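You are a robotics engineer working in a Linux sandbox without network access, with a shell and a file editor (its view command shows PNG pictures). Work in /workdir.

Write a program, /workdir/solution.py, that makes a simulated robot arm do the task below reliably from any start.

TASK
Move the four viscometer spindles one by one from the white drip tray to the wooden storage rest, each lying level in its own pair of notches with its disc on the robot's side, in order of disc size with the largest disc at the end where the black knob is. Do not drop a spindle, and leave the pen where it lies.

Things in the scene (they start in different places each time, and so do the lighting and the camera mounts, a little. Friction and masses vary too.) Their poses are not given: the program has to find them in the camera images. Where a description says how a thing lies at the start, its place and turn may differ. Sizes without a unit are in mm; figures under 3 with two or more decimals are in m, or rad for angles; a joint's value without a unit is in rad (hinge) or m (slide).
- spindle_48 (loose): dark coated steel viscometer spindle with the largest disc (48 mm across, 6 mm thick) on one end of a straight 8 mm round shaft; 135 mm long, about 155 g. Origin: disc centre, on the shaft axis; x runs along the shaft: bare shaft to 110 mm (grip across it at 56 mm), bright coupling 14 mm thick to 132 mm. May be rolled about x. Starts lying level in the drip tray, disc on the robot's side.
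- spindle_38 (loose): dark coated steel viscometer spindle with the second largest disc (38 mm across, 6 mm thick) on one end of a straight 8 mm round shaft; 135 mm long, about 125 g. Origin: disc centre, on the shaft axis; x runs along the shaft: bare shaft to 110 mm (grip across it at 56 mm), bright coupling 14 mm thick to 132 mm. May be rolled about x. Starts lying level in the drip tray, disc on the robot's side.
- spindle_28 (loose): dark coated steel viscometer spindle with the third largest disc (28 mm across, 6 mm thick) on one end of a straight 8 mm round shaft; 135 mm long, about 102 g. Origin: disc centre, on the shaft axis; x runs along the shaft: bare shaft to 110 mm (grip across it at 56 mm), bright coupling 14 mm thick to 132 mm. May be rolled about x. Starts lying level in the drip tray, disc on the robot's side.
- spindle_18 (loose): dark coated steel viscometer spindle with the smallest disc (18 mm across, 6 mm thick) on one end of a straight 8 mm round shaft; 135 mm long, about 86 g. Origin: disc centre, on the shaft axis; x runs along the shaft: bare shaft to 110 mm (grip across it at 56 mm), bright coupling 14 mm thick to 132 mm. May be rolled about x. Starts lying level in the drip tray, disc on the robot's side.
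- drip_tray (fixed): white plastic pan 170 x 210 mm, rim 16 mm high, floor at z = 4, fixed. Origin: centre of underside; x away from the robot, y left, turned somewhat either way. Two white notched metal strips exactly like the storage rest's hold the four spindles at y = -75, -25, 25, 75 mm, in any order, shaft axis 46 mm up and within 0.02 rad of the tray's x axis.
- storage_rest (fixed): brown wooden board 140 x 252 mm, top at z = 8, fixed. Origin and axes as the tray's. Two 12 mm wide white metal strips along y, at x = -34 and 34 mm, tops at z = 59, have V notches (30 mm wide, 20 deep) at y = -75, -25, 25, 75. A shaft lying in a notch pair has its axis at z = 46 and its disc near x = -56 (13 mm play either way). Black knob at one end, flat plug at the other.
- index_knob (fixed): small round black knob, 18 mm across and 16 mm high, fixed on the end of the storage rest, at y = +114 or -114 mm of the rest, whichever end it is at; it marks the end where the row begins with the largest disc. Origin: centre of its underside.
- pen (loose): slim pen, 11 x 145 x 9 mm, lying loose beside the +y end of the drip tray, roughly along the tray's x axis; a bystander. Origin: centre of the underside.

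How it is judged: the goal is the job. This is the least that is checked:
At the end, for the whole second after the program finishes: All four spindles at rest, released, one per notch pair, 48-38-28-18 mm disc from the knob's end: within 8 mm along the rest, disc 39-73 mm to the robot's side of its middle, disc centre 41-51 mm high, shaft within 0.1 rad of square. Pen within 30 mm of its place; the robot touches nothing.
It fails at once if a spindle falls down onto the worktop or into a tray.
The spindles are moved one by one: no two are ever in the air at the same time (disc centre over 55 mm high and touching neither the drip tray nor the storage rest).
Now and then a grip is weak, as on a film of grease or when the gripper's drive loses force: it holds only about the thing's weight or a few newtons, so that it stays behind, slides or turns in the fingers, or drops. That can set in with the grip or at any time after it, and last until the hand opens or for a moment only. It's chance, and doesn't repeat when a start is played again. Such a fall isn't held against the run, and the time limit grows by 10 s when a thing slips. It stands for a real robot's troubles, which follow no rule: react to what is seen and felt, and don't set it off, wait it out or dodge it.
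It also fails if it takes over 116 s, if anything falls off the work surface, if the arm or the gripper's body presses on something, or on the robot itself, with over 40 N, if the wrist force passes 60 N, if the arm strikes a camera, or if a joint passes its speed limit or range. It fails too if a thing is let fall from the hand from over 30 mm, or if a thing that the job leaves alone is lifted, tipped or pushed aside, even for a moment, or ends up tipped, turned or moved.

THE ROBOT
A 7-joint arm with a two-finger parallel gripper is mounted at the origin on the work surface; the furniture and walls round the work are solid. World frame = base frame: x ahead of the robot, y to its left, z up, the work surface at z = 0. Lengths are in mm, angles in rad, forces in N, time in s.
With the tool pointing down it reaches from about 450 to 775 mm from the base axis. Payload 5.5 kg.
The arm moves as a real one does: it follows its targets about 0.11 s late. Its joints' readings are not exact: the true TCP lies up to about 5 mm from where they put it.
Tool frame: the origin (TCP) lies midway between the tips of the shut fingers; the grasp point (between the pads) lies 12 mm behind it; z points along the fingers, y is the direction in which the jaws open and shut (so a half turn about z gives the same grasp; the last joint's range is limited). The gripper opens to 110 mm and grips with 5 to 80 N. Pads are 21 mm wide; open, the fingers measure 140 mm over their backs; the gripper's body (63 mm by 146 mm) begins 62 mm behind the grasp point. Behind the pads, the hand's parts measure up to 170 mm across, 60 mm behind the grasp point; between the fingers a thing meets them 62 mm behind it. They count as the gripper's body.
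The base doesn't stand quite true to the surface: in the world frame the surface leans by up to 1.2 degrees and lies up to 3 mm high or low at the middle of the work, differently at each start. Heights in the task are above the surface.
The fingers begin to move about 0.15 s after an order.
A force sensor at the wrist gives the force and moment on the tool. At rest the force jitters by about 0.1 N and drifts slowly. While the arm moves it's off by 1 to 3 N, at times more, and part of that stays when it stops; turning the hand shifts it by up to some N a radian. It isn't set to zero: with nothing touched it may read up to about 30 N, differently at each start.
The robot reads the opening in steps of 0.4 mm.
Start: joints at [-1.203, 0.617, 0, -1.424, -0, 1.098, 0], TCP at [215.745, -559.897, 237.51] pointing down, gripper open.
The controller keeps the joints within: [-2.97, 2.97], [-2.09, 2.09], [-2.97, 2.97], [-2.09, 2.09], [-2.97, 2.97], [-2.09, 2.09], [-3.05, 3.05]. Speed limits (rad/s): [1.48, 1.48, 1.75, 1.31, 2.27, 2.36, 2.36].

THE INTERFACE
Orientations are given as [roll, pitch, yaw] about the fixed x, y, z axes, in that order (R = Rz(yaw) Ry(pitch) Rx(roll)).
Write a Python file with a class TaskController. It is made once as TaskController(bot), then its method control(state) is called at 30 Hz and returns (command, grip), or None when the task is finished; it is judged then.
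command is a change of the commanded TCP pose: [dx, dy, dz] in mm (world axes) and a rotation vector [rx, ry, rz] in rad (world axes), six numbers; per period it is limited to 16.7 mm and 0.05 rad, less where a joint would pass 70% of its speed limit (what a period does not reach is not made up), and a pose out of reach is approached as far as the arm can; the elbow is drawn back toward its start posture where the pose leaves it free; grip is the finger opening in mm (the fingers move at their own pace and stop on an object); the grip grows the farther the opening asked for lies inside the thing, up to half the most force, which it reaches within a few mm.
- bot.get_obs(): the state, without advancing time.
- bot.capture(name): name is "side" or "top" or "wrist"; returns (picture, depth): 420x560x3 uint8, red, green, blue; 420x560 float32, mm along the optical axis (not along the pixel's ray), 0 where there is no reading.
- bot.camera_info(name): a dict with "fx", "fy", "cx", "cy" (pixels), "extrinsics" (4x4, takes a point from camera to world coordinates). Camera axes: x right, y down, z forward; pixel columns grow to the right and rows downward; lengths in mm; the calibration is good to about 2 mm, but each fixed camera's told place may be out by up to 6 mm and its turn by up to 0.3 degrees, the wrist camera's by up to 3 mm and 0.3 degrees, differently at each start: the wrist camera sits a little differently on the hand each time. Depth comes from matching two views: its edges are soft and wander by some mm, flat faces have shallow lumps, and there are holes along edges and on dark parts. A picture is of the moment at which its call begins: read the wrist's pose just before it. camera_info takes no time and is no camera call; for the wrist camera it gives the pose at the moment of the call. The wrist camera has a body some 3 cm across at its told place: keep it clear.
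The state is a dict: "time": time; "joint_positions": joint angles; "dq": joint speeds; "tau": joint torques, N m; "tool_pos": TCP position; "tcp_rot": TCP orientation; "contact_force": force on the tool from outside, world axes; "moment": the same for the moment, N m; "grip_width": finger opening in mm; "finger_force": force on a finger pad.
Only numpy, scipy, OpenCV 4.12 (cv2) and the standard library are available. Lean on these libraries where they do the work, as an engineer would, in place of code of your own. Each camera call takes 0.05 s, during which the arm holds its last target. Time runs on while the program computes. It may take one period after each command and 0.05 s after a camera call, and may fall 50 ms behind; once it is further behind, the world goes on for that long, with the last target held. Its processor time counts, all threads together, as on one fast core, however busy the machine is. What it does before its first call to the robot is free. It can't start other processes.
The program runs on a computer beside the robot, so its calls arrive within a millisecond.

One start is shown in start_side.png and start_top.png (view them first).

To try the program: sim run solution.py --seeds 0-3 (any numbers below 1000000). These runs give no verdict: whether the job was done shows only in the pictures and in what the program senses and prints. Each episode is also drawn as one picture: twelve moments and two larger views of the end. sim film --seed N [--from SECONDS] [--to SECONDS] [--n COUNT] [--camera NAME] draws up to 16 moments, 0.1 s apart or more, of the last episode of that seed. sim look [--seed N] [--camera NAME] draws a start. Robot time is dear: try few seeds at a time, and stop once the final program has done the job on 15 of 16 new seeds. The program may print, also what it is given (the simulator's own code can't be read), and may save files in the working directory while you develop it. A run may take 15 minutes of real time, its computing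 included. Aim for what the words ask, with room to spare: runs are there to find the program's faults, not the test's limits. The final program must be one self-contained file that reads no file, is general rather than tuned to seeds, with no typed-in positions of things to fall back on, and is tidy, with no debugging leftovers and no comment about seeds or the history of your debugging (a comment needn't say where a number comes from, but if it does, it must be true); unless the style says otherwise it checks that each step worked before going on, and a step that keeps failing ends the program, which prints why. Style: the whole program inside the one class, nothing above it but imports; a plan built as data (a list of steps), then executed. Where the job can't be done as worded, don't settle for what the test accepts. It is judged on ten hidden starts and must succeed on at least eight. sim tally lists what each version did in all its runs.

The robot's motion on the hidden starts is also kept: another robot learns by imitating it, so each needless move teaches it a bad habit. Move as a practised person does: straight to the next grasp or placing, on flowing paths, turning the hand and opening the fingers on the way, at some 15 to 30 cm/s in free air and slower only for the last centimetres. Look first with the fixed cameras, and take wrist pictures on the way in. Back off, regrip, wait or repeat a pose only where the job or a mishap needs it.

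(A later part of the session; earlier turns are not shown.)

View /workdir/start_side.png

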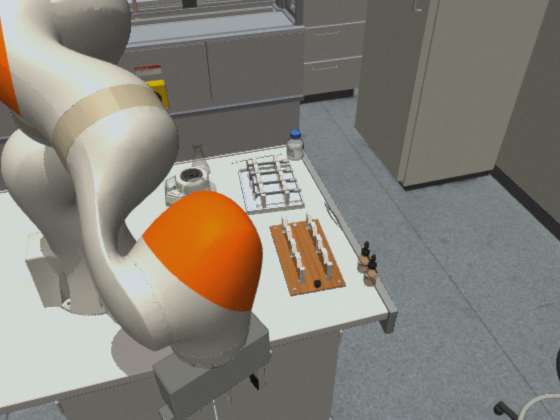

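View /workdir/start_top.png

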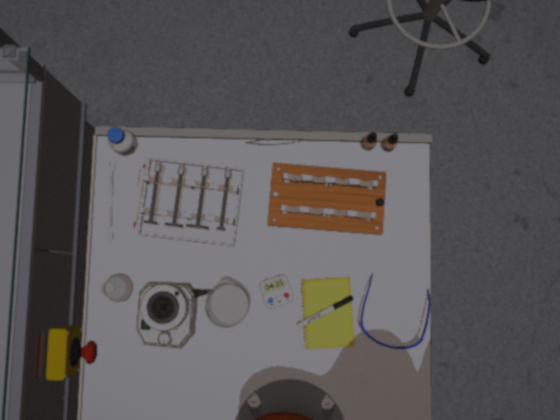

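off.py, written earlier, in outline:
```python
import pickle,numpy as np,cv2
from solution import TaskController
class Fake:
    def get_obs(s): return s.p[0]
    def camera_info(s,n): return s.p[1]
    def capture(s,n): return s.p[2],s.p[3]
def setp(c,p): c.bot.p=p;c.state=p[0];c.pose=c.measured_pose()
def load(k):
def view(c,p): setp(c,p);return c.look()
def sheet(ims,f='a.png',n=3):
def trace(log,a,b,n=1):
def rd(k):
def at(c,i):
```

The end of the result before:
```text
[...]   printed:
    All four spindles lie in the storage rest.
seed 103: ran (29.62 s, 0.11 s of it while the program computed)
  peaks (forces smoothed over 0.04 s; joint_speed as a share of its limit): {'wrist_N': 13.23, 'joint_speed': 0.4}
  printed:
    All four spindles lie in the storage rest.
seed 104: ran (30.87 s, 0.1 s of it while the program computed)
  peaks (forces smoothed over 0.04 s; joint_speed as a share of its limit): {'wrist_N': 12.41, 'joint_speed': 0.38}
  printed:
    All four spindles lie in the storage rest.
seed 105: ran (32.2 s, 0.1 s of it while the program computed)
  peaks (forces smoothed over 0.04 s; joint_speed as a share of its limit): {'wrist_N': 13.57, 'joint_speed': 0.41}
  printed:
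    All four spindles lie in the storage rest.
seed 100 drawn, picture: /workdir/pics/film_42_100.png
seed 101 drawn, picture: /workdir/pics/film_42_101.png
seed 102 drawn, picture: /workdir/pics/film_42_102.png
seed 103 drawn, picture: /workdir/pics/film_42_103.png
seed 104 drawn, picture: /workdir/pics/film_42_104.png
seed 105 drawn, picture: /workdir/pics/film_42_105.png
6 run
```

```bash
cd /workdir; cat > ends.py <<'E'
import sys,cv2,glob
from off import sheet
ims=[]
for s in range(int(sys.argv[1]),int(sys.argv[2])+1):
    f=max(glob.glob('pics/film_*_%d.png'%s),key=lambda f:int(f.split('_')[1]));ims.append(cv2.putText(cv2.imread(f)[675:,:600,::-1].copy(),str(s),(5,440),0,.8,(255,255,0),2))
sheet(ims)
E
python3 ends.py 100 105; sed -n 345,700p solution.py; awk 'length>100' solution.py; for n in $(grep -oP "def \K\w+" solution.py) $(grep -oP "^    \K[A-Z_]+" solution.py); do [ $(grep -cw $n solution.py) -lt 2 ] && echo unused $n; done
```

View /workdir/a.png

```text
            view = self.look()
            for other in self.spindles:
                if other.lie is not None and self.has_gone(view, other):
                    other.lie = self.find_in_notch(view, other)
            for other in self.spindles:
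                if other.lie is None:
                    self.record(other, self.find_stray(view, other))
            if all(other.lie is not None for other in self.spindles):
                return
        raise self.Mishap("a spindle is nowhere to be seen")

    def record(self, spindle, lie):
        """Note a spindle as stored, as lying in the tray or as a stray."""
        spindle.lie = lie
        if lie is not None:
            spindle.stored = self.is_seated(lie, self.rest, self.notch_for[spindle.size])
            spindle.notch = next((notch for notch in self.NOTCHES
                                  if self.is_seated(lie, self.tray, notch)), None)

    # ---------------------------------------------------- grasping and laying

    def upright_over(self, lie):
        """Upright hand pose at the middle of a shaft, jaws across it."""
        point = self.shaft_point(lie)
        bearing = np.arctan2(point[1], point[0])
        twist = (np.arctan2(lie[1, 1], lie[1, 0]) - bearing + np.pi) % (2 * np.pi) - np.pi
        if lie[1, 2] > 0.95:
            twist = 1.8                   # standing on its disc: lean in from the side
        return np.r_[point, 0, 0, bearing + np.clip(twist, -2.98, 2.98)]

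    def viewpoint(self, lie):
        """Hand pose from which the wrist camera sees a whole spindle."""
        pose = self.upright_over(lie)
        pose[2] = max(pose[2] + 62, self.ground() + self.TRAVEL_Z)
        pose[:2] *= max(self.MIN_WRIST_RADIUS / np.linalg.norm(pose[:2]), 1)
        return pose

    def within_reach(self, pose):
        """Whether the elbow can fold enough for a hand pose."""
        wrist = self.to_world(self.frame_of(pose), [0, 0, self.HAND_LENGTH])
        return np.linalg.norm(wrist[:2]) > self.MIN_WRIST_RADIUS

    def usable_pitch(self, pose, wanted):
        """As much of a wanted pitch as the arm's reach and the tall things around allow."""
        for pitch in np.linspace(np.clip(wanted, -0.5, 0.5), 0, 12):
            tilted = np.r_[pose[:4], pitch, pose[5]]
            x, y, z = self.to_local(self.frame_of(tilted), self.clutter).T
            crowded = np.count_nonzero((x > -50) & (x < 115) & (np.abs(y) < 90) & (z > 70)) > 3
            if self.within_reach(tilted) and not crowded:
                return pitch
        return 0.0

    def obstacles(self, view, spindle):
        """Points seen around a spindle, and points along the other spindles' backs."""
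        points = np.r_[view.points, self.clutter]
        offset = points - self.shaft_point(spindle.lie)
        span = np.where(offset[:, 2] > 50, 150, 85)
        points = points[(np.hypot(offset[:, 0], offset[:, 1]) < span) & (offset[:, 2] > -36)]
        points = points[self.spindle_gap(points, spindle.lie, spindle.size) > 3]
        shafts = [self.shaft_point(other.lie, np.arange(0, 133, 3)[:, None]) + [0, 0, 3]
                  for other in self.spindles if other is not spindle]
        return self.thin(points, 15000), np.vstack(shafts)

    def hand_fits(self, pose, opening, obstacles, margin=0.0):
        """Whether the hand is clear there, with no second spindle in its jaws."""
        if not self.within_reach(pose):
            return False
        seen, shafts = (self.to_local(self.frame_of(pose), points) for points in obstacles)

        def within(points, half_x, half_y, lowest):
            x, y, z = points.T
            return (np.abs(x) < half_x) & (np.abs(y) < half_y) & (z > lowest)

        jaws = 13 + margin, opening / 2 + 15.5 + margin, -1.3
        fingers = within(seen, *jaws) & (np.abs(seen[:, 1]) > 9)
        hits = np.count_nonzero(fingers | within(seen, 35, 88, 68))
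        return hits < 6 and not within(shafts, *jaws).any()

    def straddling(self, lie, slide, bite, pitch=0.0):
        pose = self.upright_over(lie) + [0, 0, 0, 0, pitch, 0]
        pose[:3] += slide * lie[1] - bite * self.frame_of(pose)[:3, 2]
        return pose

    def choose_grasp(self, spindle, obstacles):
        """The clear hand pose and opening nearest the usual grasp, or None."""
        def cost(option):
            slide, bite, opening, pitch, margin = option
            return (abs(slide - self.BALANCE[spindle.size]) / 7 + 45 / bite + 50 / opening
                    - 10 * abs(pitch) - margin)

        lie = spindle.lie
        tilt = self.usable_pitch(self.upright_over(lie), -np.arcsin(lie[1, 2]))
        options = product(range(-24, 25, 4), (self.BITE, 14, 10, 7.5, 6, 4.5, 3.5),
                          (self.OPENING, 24, 15), {tilt, 0.0}, (3.0, 0.0))
        for slide, bite, opening, pitch, margin in sorted(options, key=cost):
            pose = self.straddling(lie, slide, bite, pitch)
            if self.hand_fits(pose, opening, obstacles, margin):
                return pose, opening
        return None

    def choose_rake(self, lie, obstacles):
        """Start and end pose of a fingertip stroke that rolls a spindle into the open."""
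        x, y, z = self.to_local(self.frame_of(self.upright_over(lie)), obstacles[0]).T
        crowding = (np.abs(x) < 45) & (np.abs(y) < 26) & (z > -5)
        way = -1 if np.sign(y[crowding]).sum() > 0 else 1
        options = product(range(-36, 65, 4), (3, 1.5, 0, -1, -2), (22, 14))
        for slide, bite, length in sorted(options, key=lambda o: abs(o[0]) / 12 - o[1] - o[2] / 4):
            start = self.straddling(lie, slide, bite)
            end = start + way * length * np.r_[self.frame_of(start)[:3, 1], 0, 0, 0]
            if all(self.hand_fits(pose, self.RAKE_OPENING, obstacles) for pose in (start, end)):
                return start, end
        raise self.Mishap("there is no room for the fingers beside it")

    def held_at(self):
        """How far from the disc the pads hold the shaft."""
        return ([0, 0, 13] - self.held[0]) @ self.held[1]

    def laying_path(self, rack, notch):
        """Hand poses that bring the held spindle level into a pair of notches.

        That is one pose, unless the spindle has turned in the fingers further
        than the hand can tilt. Then its low end goes into its notch first and
        the hand swings the rest down about that notch's outer edge.
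        """
        along = self.held_at()
        in_hand = self.shaft_point(self.held, along) * [1, 0, 1]
        # An off-centre grip is offset in the notches to keep the fingers off the strips.
        slide = np.interp(self.GRIP_AT - along, [-19, -9, 9, 19], [-10, 0, 0, 10])
        seat = self.lies_in_notch(rack, notch, [slide])[0]
        pose = self.upright_over(seat)
        turn = np.arctan2(self.held[1, 2], self.held[1, 0]) - np.arcsin(seat[1, 2])
        pose[4] = self.usable_pitch(pose, turn)
        slope = turn - pose[4]
        if abs(slope) < 0.12:
            points = [self.shaft_point(seat, along) + [0, 0, 40 * abs(slope)]]
        else:
            edge = -np.sign(slope) * (self.STRIP_X + 6)
            angles = np.linspace(slope, 0.06 * np.sign(slope), int(abs(slope) / 0.02) + 2)
            sin, cos = np.sin(angles), np.cos(angles)
            # A long lever at steep angles keeps the fingers off the strip.
            longest = min(along - 6, 46) if slope > 0 else max(along - 107, -46)
            lever = np.interp(np.abs(angles), [0.1, 0.45],
                              [along + slide - self.GRIP_AT - edge, longest])
            proud = 4 * np.hypot(15, 20 * cos) / 15   # shaft axis over the notch's root
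            swing = np.c_[edge + lever * cos - proud * sin, np.full(len(angles), notch),
                          self.STRIP_TOP - 20 + lever * sin + proud * cos]
            # Coming in from outside takes the disc's rim past the strip.
            side = slope + 0.25 * np.sign(slope)
            way_in = swing[0] + np.arange(32, 0, -1)[:, None] * [-np.sin(side), 0, np.cos(side)]
            points = self.to_world(rack.frame, np.r_[way_in, swing])
        offset = self.frame_of(pose)[:3, :3] @ in_hand
        return np.array([np.r_[point - offset, pose[3:]] for point in points])

    def seat(self, spindle, rack, notch):
        """Lower the shaft until the notches bear it, and let go.

        The grip is eased meanwhile, so that an early touch cannot press hard.
        """
        self.grip = self.EASED
        path = self.laying_path(rack, notch)
        yield from self.descend(path[0] + [0, 0, 1.2, 0, 0, 0])
        if len(path) > 1:
            self.enqueue(np.diff(path, axis=0))
            for _ in range(len(path) + 2):
                if np.linalg.norm(self.load()) > 4:
                    self.grip = self.LOOSE
                self.comply(12)
                yield self.advance()
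        elif not (yield from self.feel_down(5, 7.5)):
            raise self.Mishap("the notches were not felt")
        yield from self.release(spindle)

    def feel_down(self, depth, speed):
        """Creep down until the load is borne; tells whether it was."""
        for _ in range(int(depth / speed * self.RATE)):
            if self.load()[2] > 3:
                self.recoil()
                return True
            self.nudge([0, 0, -speed / self.RATE])
            self.give_way()
            yield self.advance()
        return False

    def give_way(self, upward=False):
        """Yield to a force along the jaws and, if asked, to one from below."""
        force = self.load()
        jaws = self.frame_of(self.pose)[:3, 1]
        if abs(force @ jaws) > 3:
            self.nudge(jaws * np.clip(0.012 * force @ jaws, -0.4, 0.4))
        if upward and force[2] > 6:
            self.nudge([0, 0, min(0.008 * force[2], 0.3)])

    def comply(self, allowed):
        """Yield to a force from any side once it passes the allowed one."""
        if np.linalg.norm(self.load()) > allowed:
            self.nudge(np.clip(self.load() * [0.025, 0.02, 0.025], -1, 1))

    def carry_height(self, spindle, pose):
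        """TCP height at which the held spindle clears the discs lying below."""
        disc, axis = self.held @ self.frame_of(pose)[:3, :3].T
        lowest = min(disc[2] - spindle.size / 2, disc[2] + 132 * axis[2] - 7, 0)
        return self.ground() + self.SHAFT_Z + max(self.DISCS) / 2 + 12 - lowest

    def ground(self):
        return max(self.tray.frame[2, 3], self.rest.frame[2, 3])

    def is_seated(self, lie, rack, notch, nearly=False):
        """Whether a spindle lies in a pair of notches, or nearly enough to settle there."""
        disc, axis = self.lie_in(rack.frame, lie)
        error = np.abs(disc - [-self.GRIP_AT, notch, self.SHAFT_Z])
        height, angle = (7, 0.12) if nearly else (3.5, 0.06)
        return bool(np.all(error < [14.5, 5, height]) and axis[0] > np.cos(angle))

    def notch_is_blocked(self, spindle):
        """Whether another spindle lies where this one has to go."""
        for other in self.spindles:
            if other is not spindle:
                shaft = self.shaft_point(other.lie, np.arange(0, 133, 6)[:, None])
                x, y, z = self.to_local(self.rest.frame, shaft).T
                if np.any((np.abs(x) < 75) & (np.abs(y - self.notch_for[spindle.size]) < 20)
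                          & (z > 25)):
                    return True
        return False

    # ---------------------------------------------------------------- motion

    def goal(self):
        return self.pose + self.queue.sum(axis=0)

    def head_for(self, target, speed=SPEED, ramp=11):
        """Add a smooth stroke to the target; it blends with those under way."""
        start = self.goal()
        change = target - start
        travel = np.linalg.norm(change[:3]) + 0.7 * self.HAND_LENGTH * abs(change[4])
        seconds = max(travel / speed, np.abs(change[3:]).max() / 0.9)
        pace = np.convolve(np.ones(int(seconds * self.RATE) + 1), np.hanning(ramp + 2)[1:-1])
        share = np.r_[0, np.cumsum(pace)][:, None] / pace.sum()
        path = start + share * change
        # Bow outward where the straight line would pass too near the base.
        radii = np.hypot(path[:, 0], path[:, 1])
        nearest = radii.argmin()
        lack = min(self.MIN_RADIUS, radii[0], radii[-1]) - radii[nearest]
        if lack > 0:
            path[:, :2] += 4 * share * (1 - share) * lack * path[nearest, :2] / radii[nearest]
        self.enqueue(np.diff(path, axis=0))

    def enqueue(self, changes):
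        missing = max(len(changes) - len(self.queue), 0)
        self.queue = np.pad(self.queue, ((0, missing), (0, 0)))
        self.queue[:len(changes)] += changes

    def nudge(self, shift):
        self.enqueue(np.r_[shift, 0, 0, 0][None])

    def advance(self):
        """The command for this period."""
        change = self.queue[:1].sum(axis=0)
        self.queue = self.queue[1:]
        before = Rotation.from_euler("xyz", self.pose[3:])
        self.pose = self.pose + change
        turn = Rotation.from_euler("xyz", self.pose[3:]) * before.inv()
        return np.r_[change[:3], turn.as_rotvec()], self.grip

    def follow(self, until=lambda: False):
        """Run the queued strokes, watching for bumps and for an emptied hand."""
        while len(self.queue) and not until():
            heading, was_firm = self.queue[0, :3], self.grip_is_firm()
            yield self.advance()
            if self.held is not None and self.state["grip_width"] < 4:
                raise self.Mishap("it slipped out of the fingers")
            if self.held is not None and was_firm and not self.grip_is_firm():
                raise self.Mishap("the grip has gone weak")
            force = self.load()
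            against = force @ heading < -0.3 * np.linalg.norm(force) * np.linalg.norm(heading)
            if against and np.linalg.norm(force) > self.BUMP_FORCE:
                self.recoil()
                yield from self.wait(len(self.queue))
                raise self.Bump("the hand met something")

    def rise_to(self, height):
        """Start drawing the hand back along its fingers."""
        up = self.up_the_fingers(self.pose)
        climb = max(self.ground() + height - self.pose[2], 0)
        self.head_for(self.pose + up * climb / up[2], speed=200)

    def get_clear(self):
        """Rise out of a rack, unless the hand is already on its way up."""
        if self.goal()[2] < self.ground() + self.TRAVEL_Z - 15:
            self.rise_to(self.TRAVEL_Z)
            yield from self.follow(until=lambda: len(self.queue) < 8)

    def line_up(self, target):
        """Start for the place from which the fingers point straight at the target."""
        up = self.up_the_fingers(target)
        self.head_for(target + up * max(self.goal()[2] - target[2], 8) / up[2], ramp=7)

    def descend(self, target, speed=190):
        """Line up above the target and come down, slowing for the last bit."""
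        self.line_up(target)
        yield from self.follow(until=lambda: len(self.queue) <= 8)
        if self.strained:
            yield from self.follow()
            yield from self.brake()
            self.line_up(target)
        self.head_for(target + 8 * self.up_the_fingers(target), speed, ramp=9)
        yield from self.follow(until=lambda: len(self.queue) <= 6)
        self.head_for(target, speed=45, ramp=7)
        yield from self.follow()

    def recoil(self):
        """Drop all strokes and take back what the command is ahead of the arm."""
        back = np.r_[self.state["tool_pos"] - self.pose[:3], 0, 0, 0]
        periods = int(np.linalg.norm(back) / 11) + 1
        self.queue = np.tile(back / periods, (periods, 1))

    def brake(self):
        """Come smoothly to rest, and note if the arm fell short of its commands."""
        self.queue = self.queue[:4] * np.linspace(0.8, 0.2, 4)[:len(self.queue), None]
        yield from self.wait(len(self.queue) + 8)
        self.strained = False
        error = self.measured_pose() - self.pose
        error[3:] = (error[3:] + np.pi) % (2 * np.pi) - np.pi
        if np.linalg.norm(error[:3]) > 1.5 or np.linalg.norm(error[3:]) > 0.015:
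            self.pose = self.pose + error

    def wait(self, periods):
        for _ in range(periods):
            yield self.advance()

    def await_fingers(self):
        """Let wide-open fingers get near the opening asked for."""
        excess = self.state["grip_width"] - self.grip
        if excess > 5:
            yield from self.wait(6 + int(excess / 9))

    def up_the_fingers(self, pose):
        return np.r_[self.frame_of(pose)[:3, 2], 0, 0, 0]

    def grip_is_firm(self):
        """Whether the pads press about as hard as they were asked to."""
        least = {self.LOOSE: 0, self.EASED: 7}.get(self.grip, 13)
        return self.state["finger_force"] >= least

    def in_free_air(self):
        height = self.state["tool_pos"][2] - self.ground()
        if self.held is None and height > self.TRAVEL_Z - 10:
            return True
        return height > self.STRIP_TOP and np.linalg.norm(self.load()) < 7

    def load(self):
        """Force on the hand beyond what the sensor reads in free air."""
        return self.state["contact_force"] - np.median(self.forces, axis=0)

    def distance_to(self, pose):
        return np.linalg.norm(self.state["tool_pos"] - pose[:3])

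unused __init__
unused control
unused F
unused F
```

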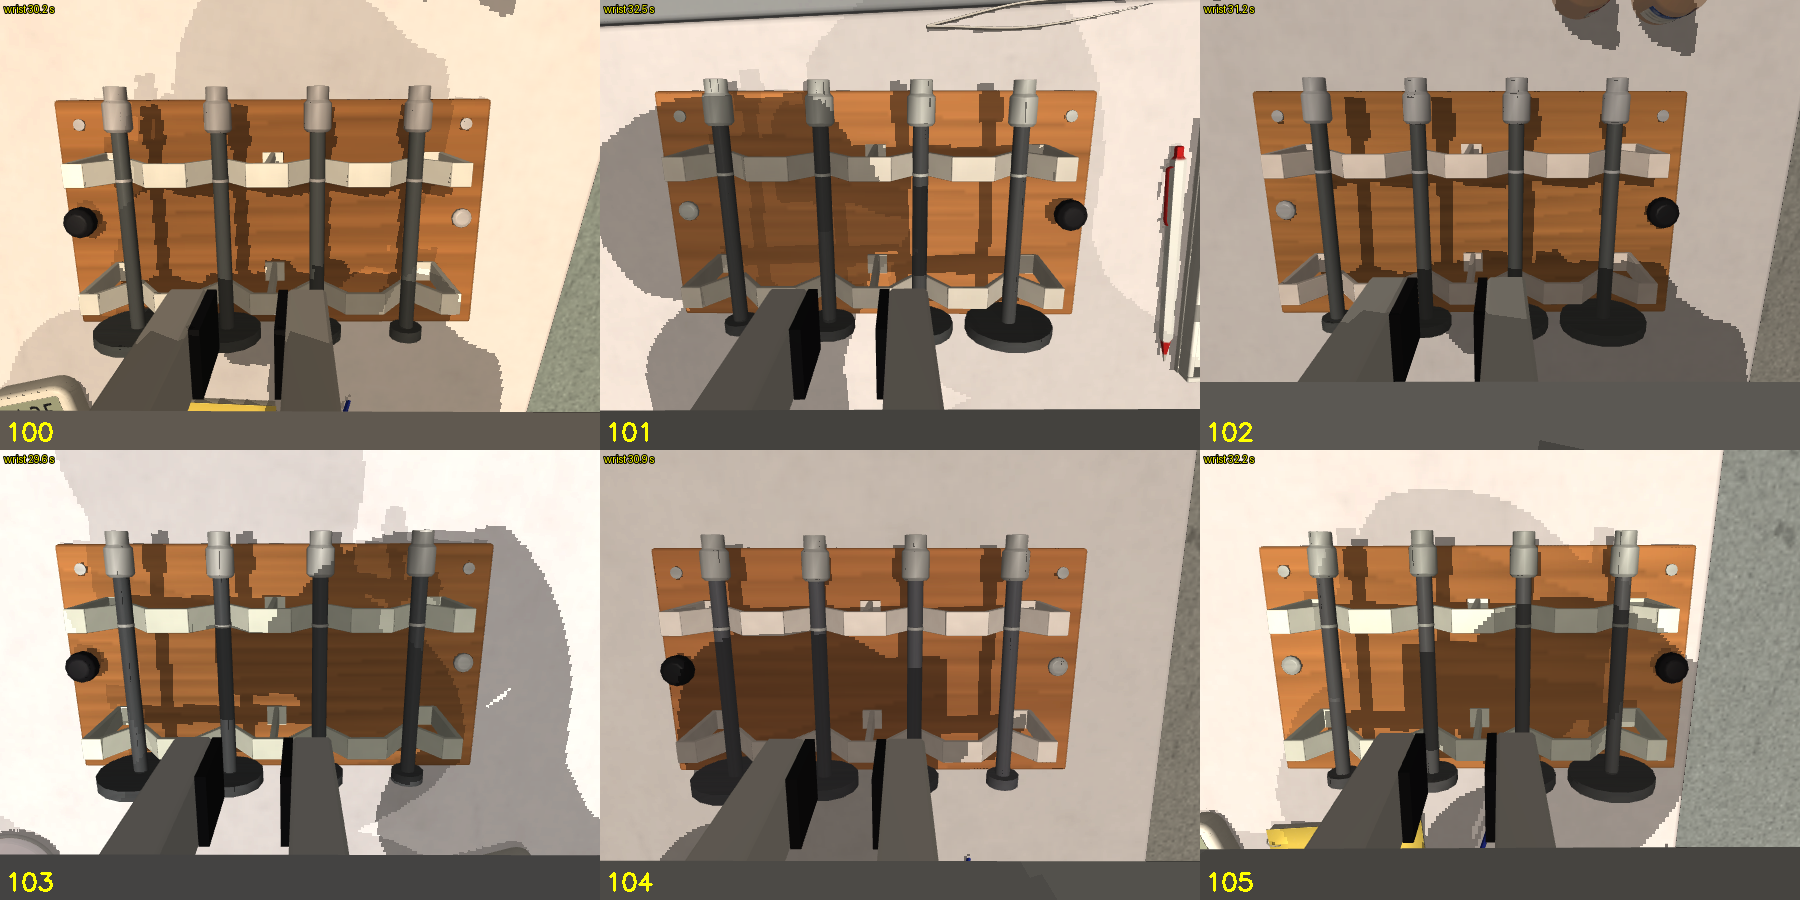

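```bash
cd /workdir; sim run solution.py --seeds 106-110 | grep -v drawn; sim run solution.py --seeds 111-115 | grep -v drawn; python3 ends.py 106 115; sim tally | tail -n 25
```

View /workdir/a.png

```text
seed 106: ran (29.69 s, 0.11 s of it while the program computed)
  peaks (forces smoothed over 0.04 s; joint_speed as a share of its limit): {'wrist_N': 13.19, 'joint_speed': 0.41}
  printed:
    All four spindles lie in the storage rest.
seed 107: ran (33.52 s, 0.12 s of it while the program computed)
  peaks (forces smoothed over 0.04 s; joint_speed as a share of its limit): {'wrist_N': 9.33, 'joint_speed': 0.42}
  printed:
    24.2 s, lift, 18 mm spindle: the grip has gone weak.
    All four spindles lie in the storage rest.
seed 108: ran (34.74 s, 0.12 s of it while the program computed)
  peaks (forces smoothed over 0.04 s; joint_speed as a share of its limit): {'wrist_N': 14.52, 'joint_speed': 0.42}
  printed:
    19.6 s, carry, 28 mm spindle: the grip has gone weak.
    26.2 s, lift, 18 mm spindle: the grip has gone weak.
    All four spindles lie in the storage rest.
seed 109: ran (34.27 s, 0.08 s of it while the program computed)
  peaks (forces smoothed over 0.04 s; joint_speed as a share of its limit): {'wrist_N': 20.02, 'joint_speed': 0.39}
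  printed:
    24.8 s, lift, 18 mm spindle: the grip has gone weak.
    All four spindles lie in the storage rest.
seed 110: ran (29.19 s, 0.11 s of it while the program computed)
  peaks (forces smoothed over 0.04 s; joint_speed as a share of its limit): {'wrist_N': 10.48, 'joint_speed': 0.41}
  printed:
    All four spindles lie in the storage rest.
5 run
seed 111: ran (30.99 s, 0.07 s of it while the program computed)
  peaks (forces smoothed over 0.04 s; joint_speed as a share of its limit): {'wrist_N': 15.66, 'joint_speed': 0.41}
  printed:
    All four spindles lie in the storage rest.
seed 112: ran (31.23 s, 0.1 s of it while the program computed)
  peaks (forces smoothed over 0.04 s; joint_speed as a share of its limit): {'wrist_N': 8.98, 'joint_speed': 0.4}
  printed:
    All four spindles lie in the storage rest.
seed 113: ran (29.41 s, 0.12 s of it while the program computed)
  peaks (forces smoothed over 0.04 s; joint_speed as a share of its limit): {'wrist_N': 9.48, 'joint_speed': 0.38}
  printed:
    All four spindles lie in the storage rest.
seed 114: ran (28.41 s, 0.11 s of it while the program computed)
  peaks (forces smoothed over 0.04 s; joint_speed as a share of its limit): {'wrist_N': 14.25, 'joint_speed': 0.41}
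  printed:
    All four spindles lie in the storage rest.
seed 115: ran (30.12 s, 0.08 s of it while the program computed)
  peaks (forces smoothed over 0.04 s; joint_speed as a share of its limit): {'wrist_N': 8.39, 'joint_speed': 0.41}
  printed:
    All four spindles lie in the storage rest.
5 run
versions 1-2: 8 runs
version 3, dev.py: 2 runs, on seeds 0-1; peak wrist force 11 N, highest fall 0 mm, largest shift of a thing to be left alone 0 mm
version 4, dev.py: 1 runs, on seeds 2; peak wrist force 42 N, highest fall 0 mm, largest shift of a thing to be left alone 0 mm
version 5, dev.py: 4 runs, on seeds 0-3; peak wrist force 14 N, highest fall 0 mm, largest shift of a thing to be left alone 0 mm
version 6, dev.py: 3 runs, on seeds 4-6; peak wrist force 36 N, highest fall 61 mm, largest shift of a thing to be left alone 0 mm
version 7, dev.py: 4 runs, on seeds 7-10; peak wrist force 30 N, highest fall 67 mm, largest shift of a thing to be left alone 7 mm
version 8, dev.py: 3 runs, on seeds 8-10; peak wrist force 14 N, highest fall 67 mm, largest shift of a thing to be left alone 8 mm
version 9, dev.py: 2 runs, on seeds 11-12; peak wrist force 113 N, highest fall 56 mm, largest shift of a thing to be left alone 5 mm
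version 10, dev.py: 2 runs, on seeds 13-14; peak wrist force 48 N, highest fall 1 mm, largest shift of a thing to be left alone 0 mm
version 11, dev.py: 3 runs, on seeds 13-15; peak wrist force 41 N, highest fall 40 mm, largest shift of a thing to be left alone 24 mm
version 12, dev.py: 3 runs, on seeds 13-15; peak wrist force 27 N, highest fall 38 mm, largest shift of a thing to be left alone 0 mm
version 13, dev.py: 1 runs, on seeds 14; peak wrist force 35 N, highest fall 24 mm, largest shift of a thing to be left alone 0 mm
version 14, solution.py as it stands: 16 runs, on seeds 100-115; peak wrist force 20 N, highest fall 0 mm, largest shift of a thing to be left alone 0 mm
```

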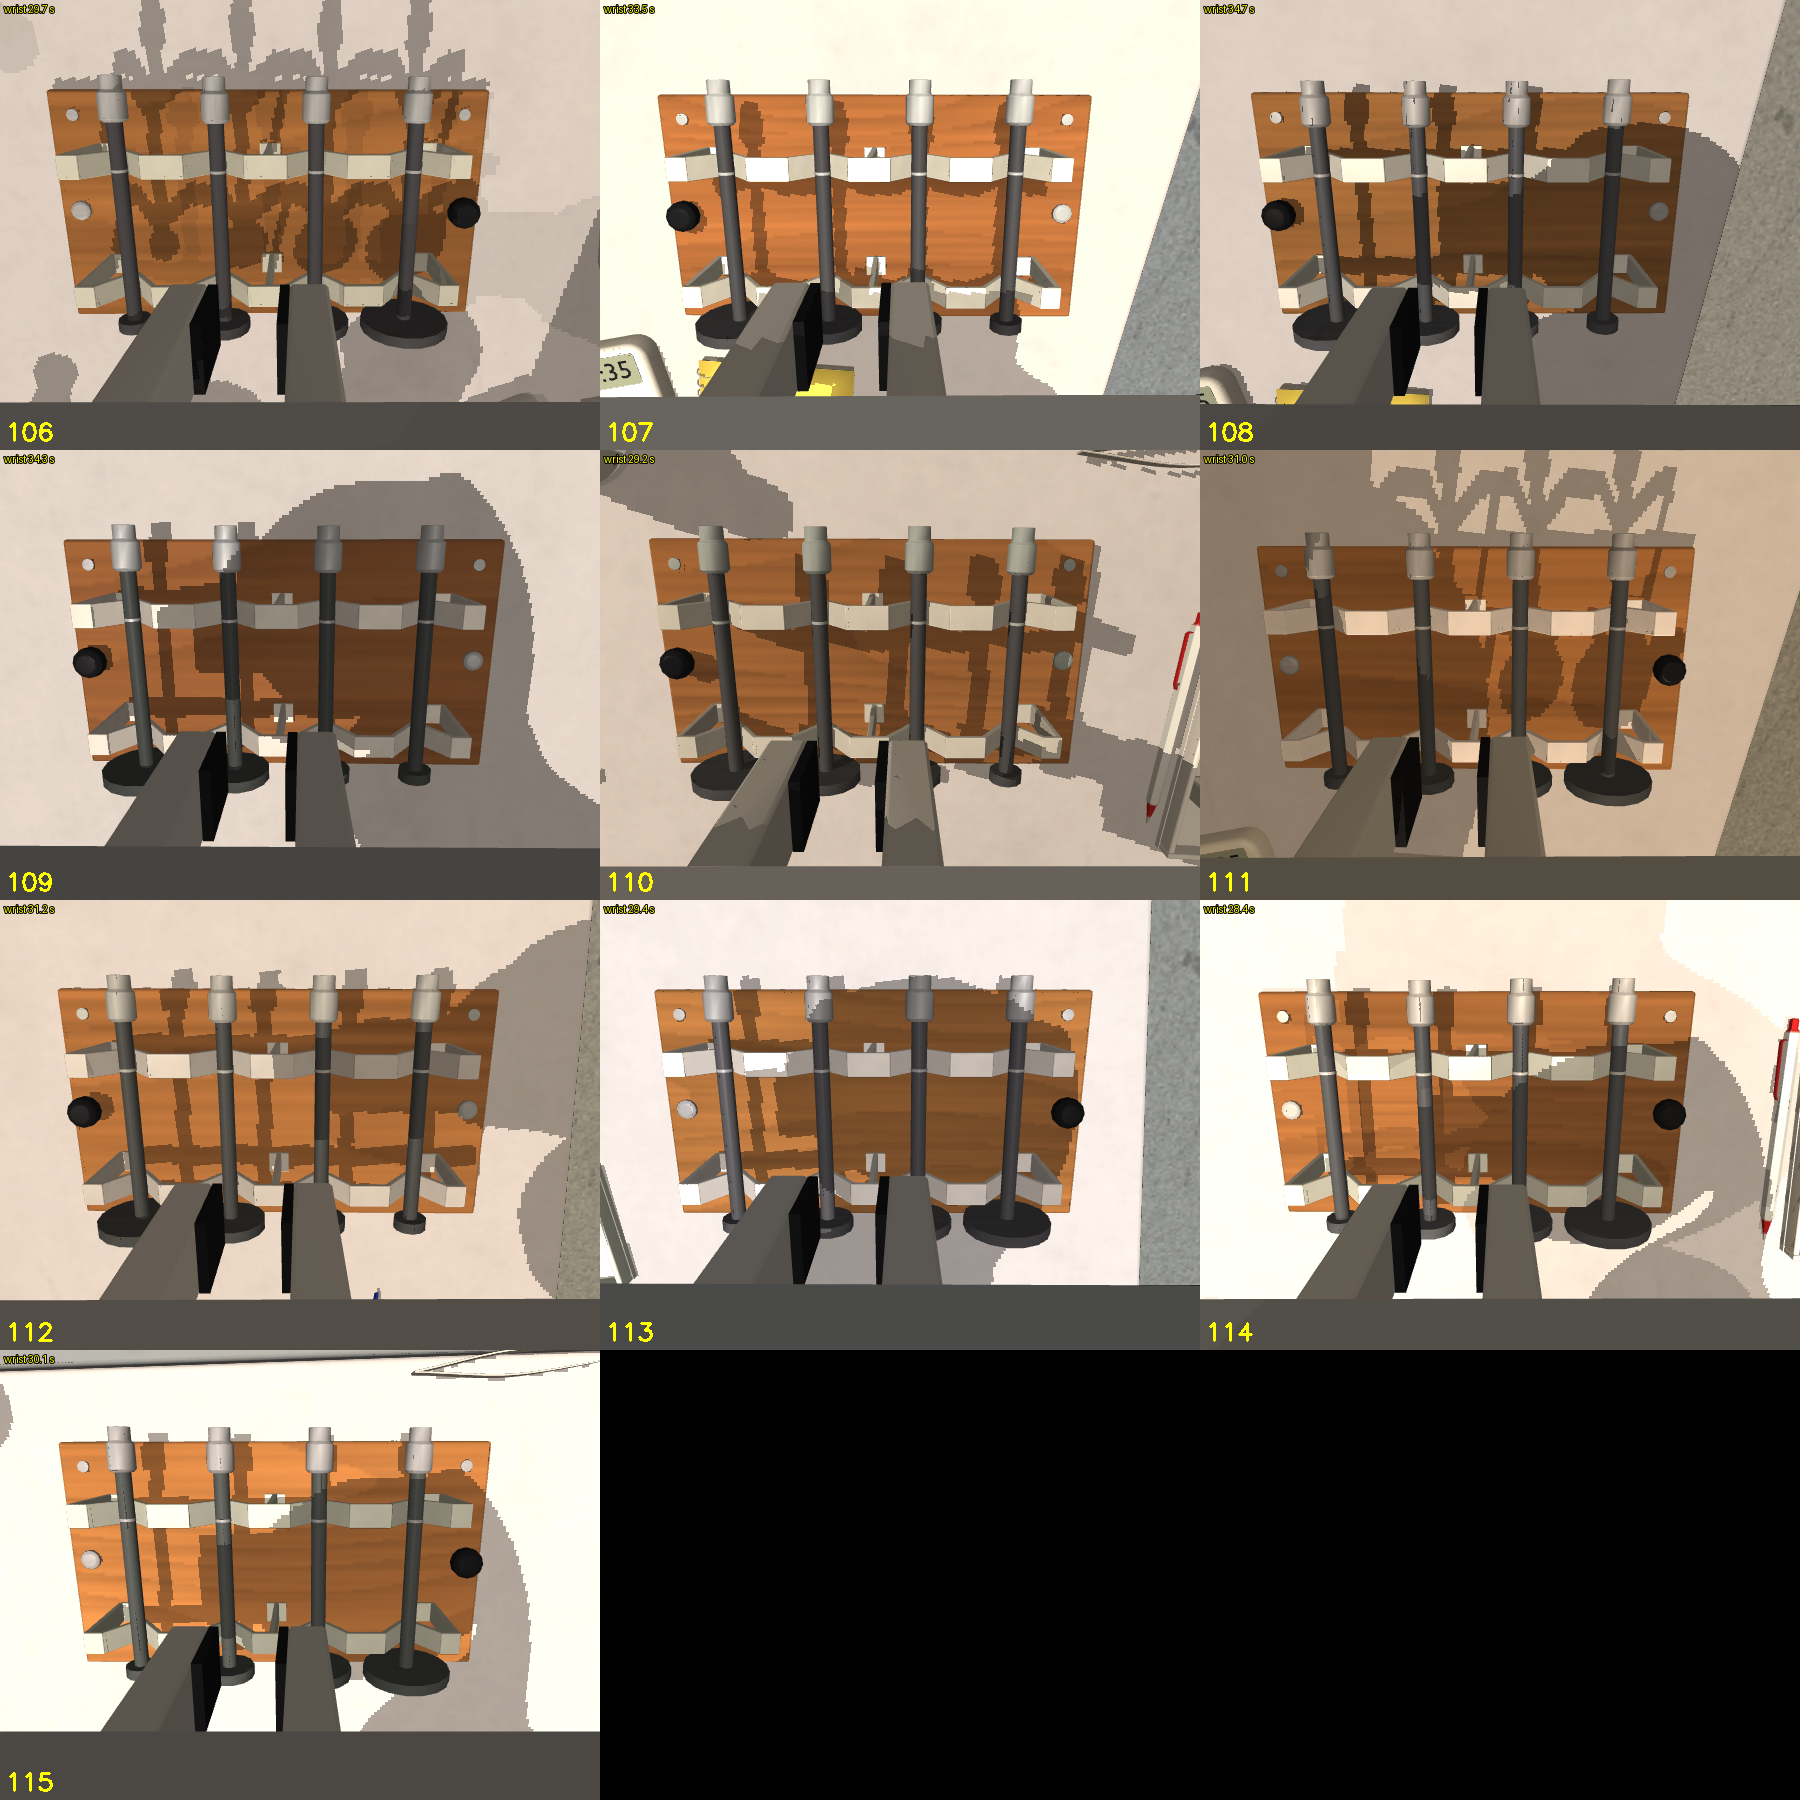

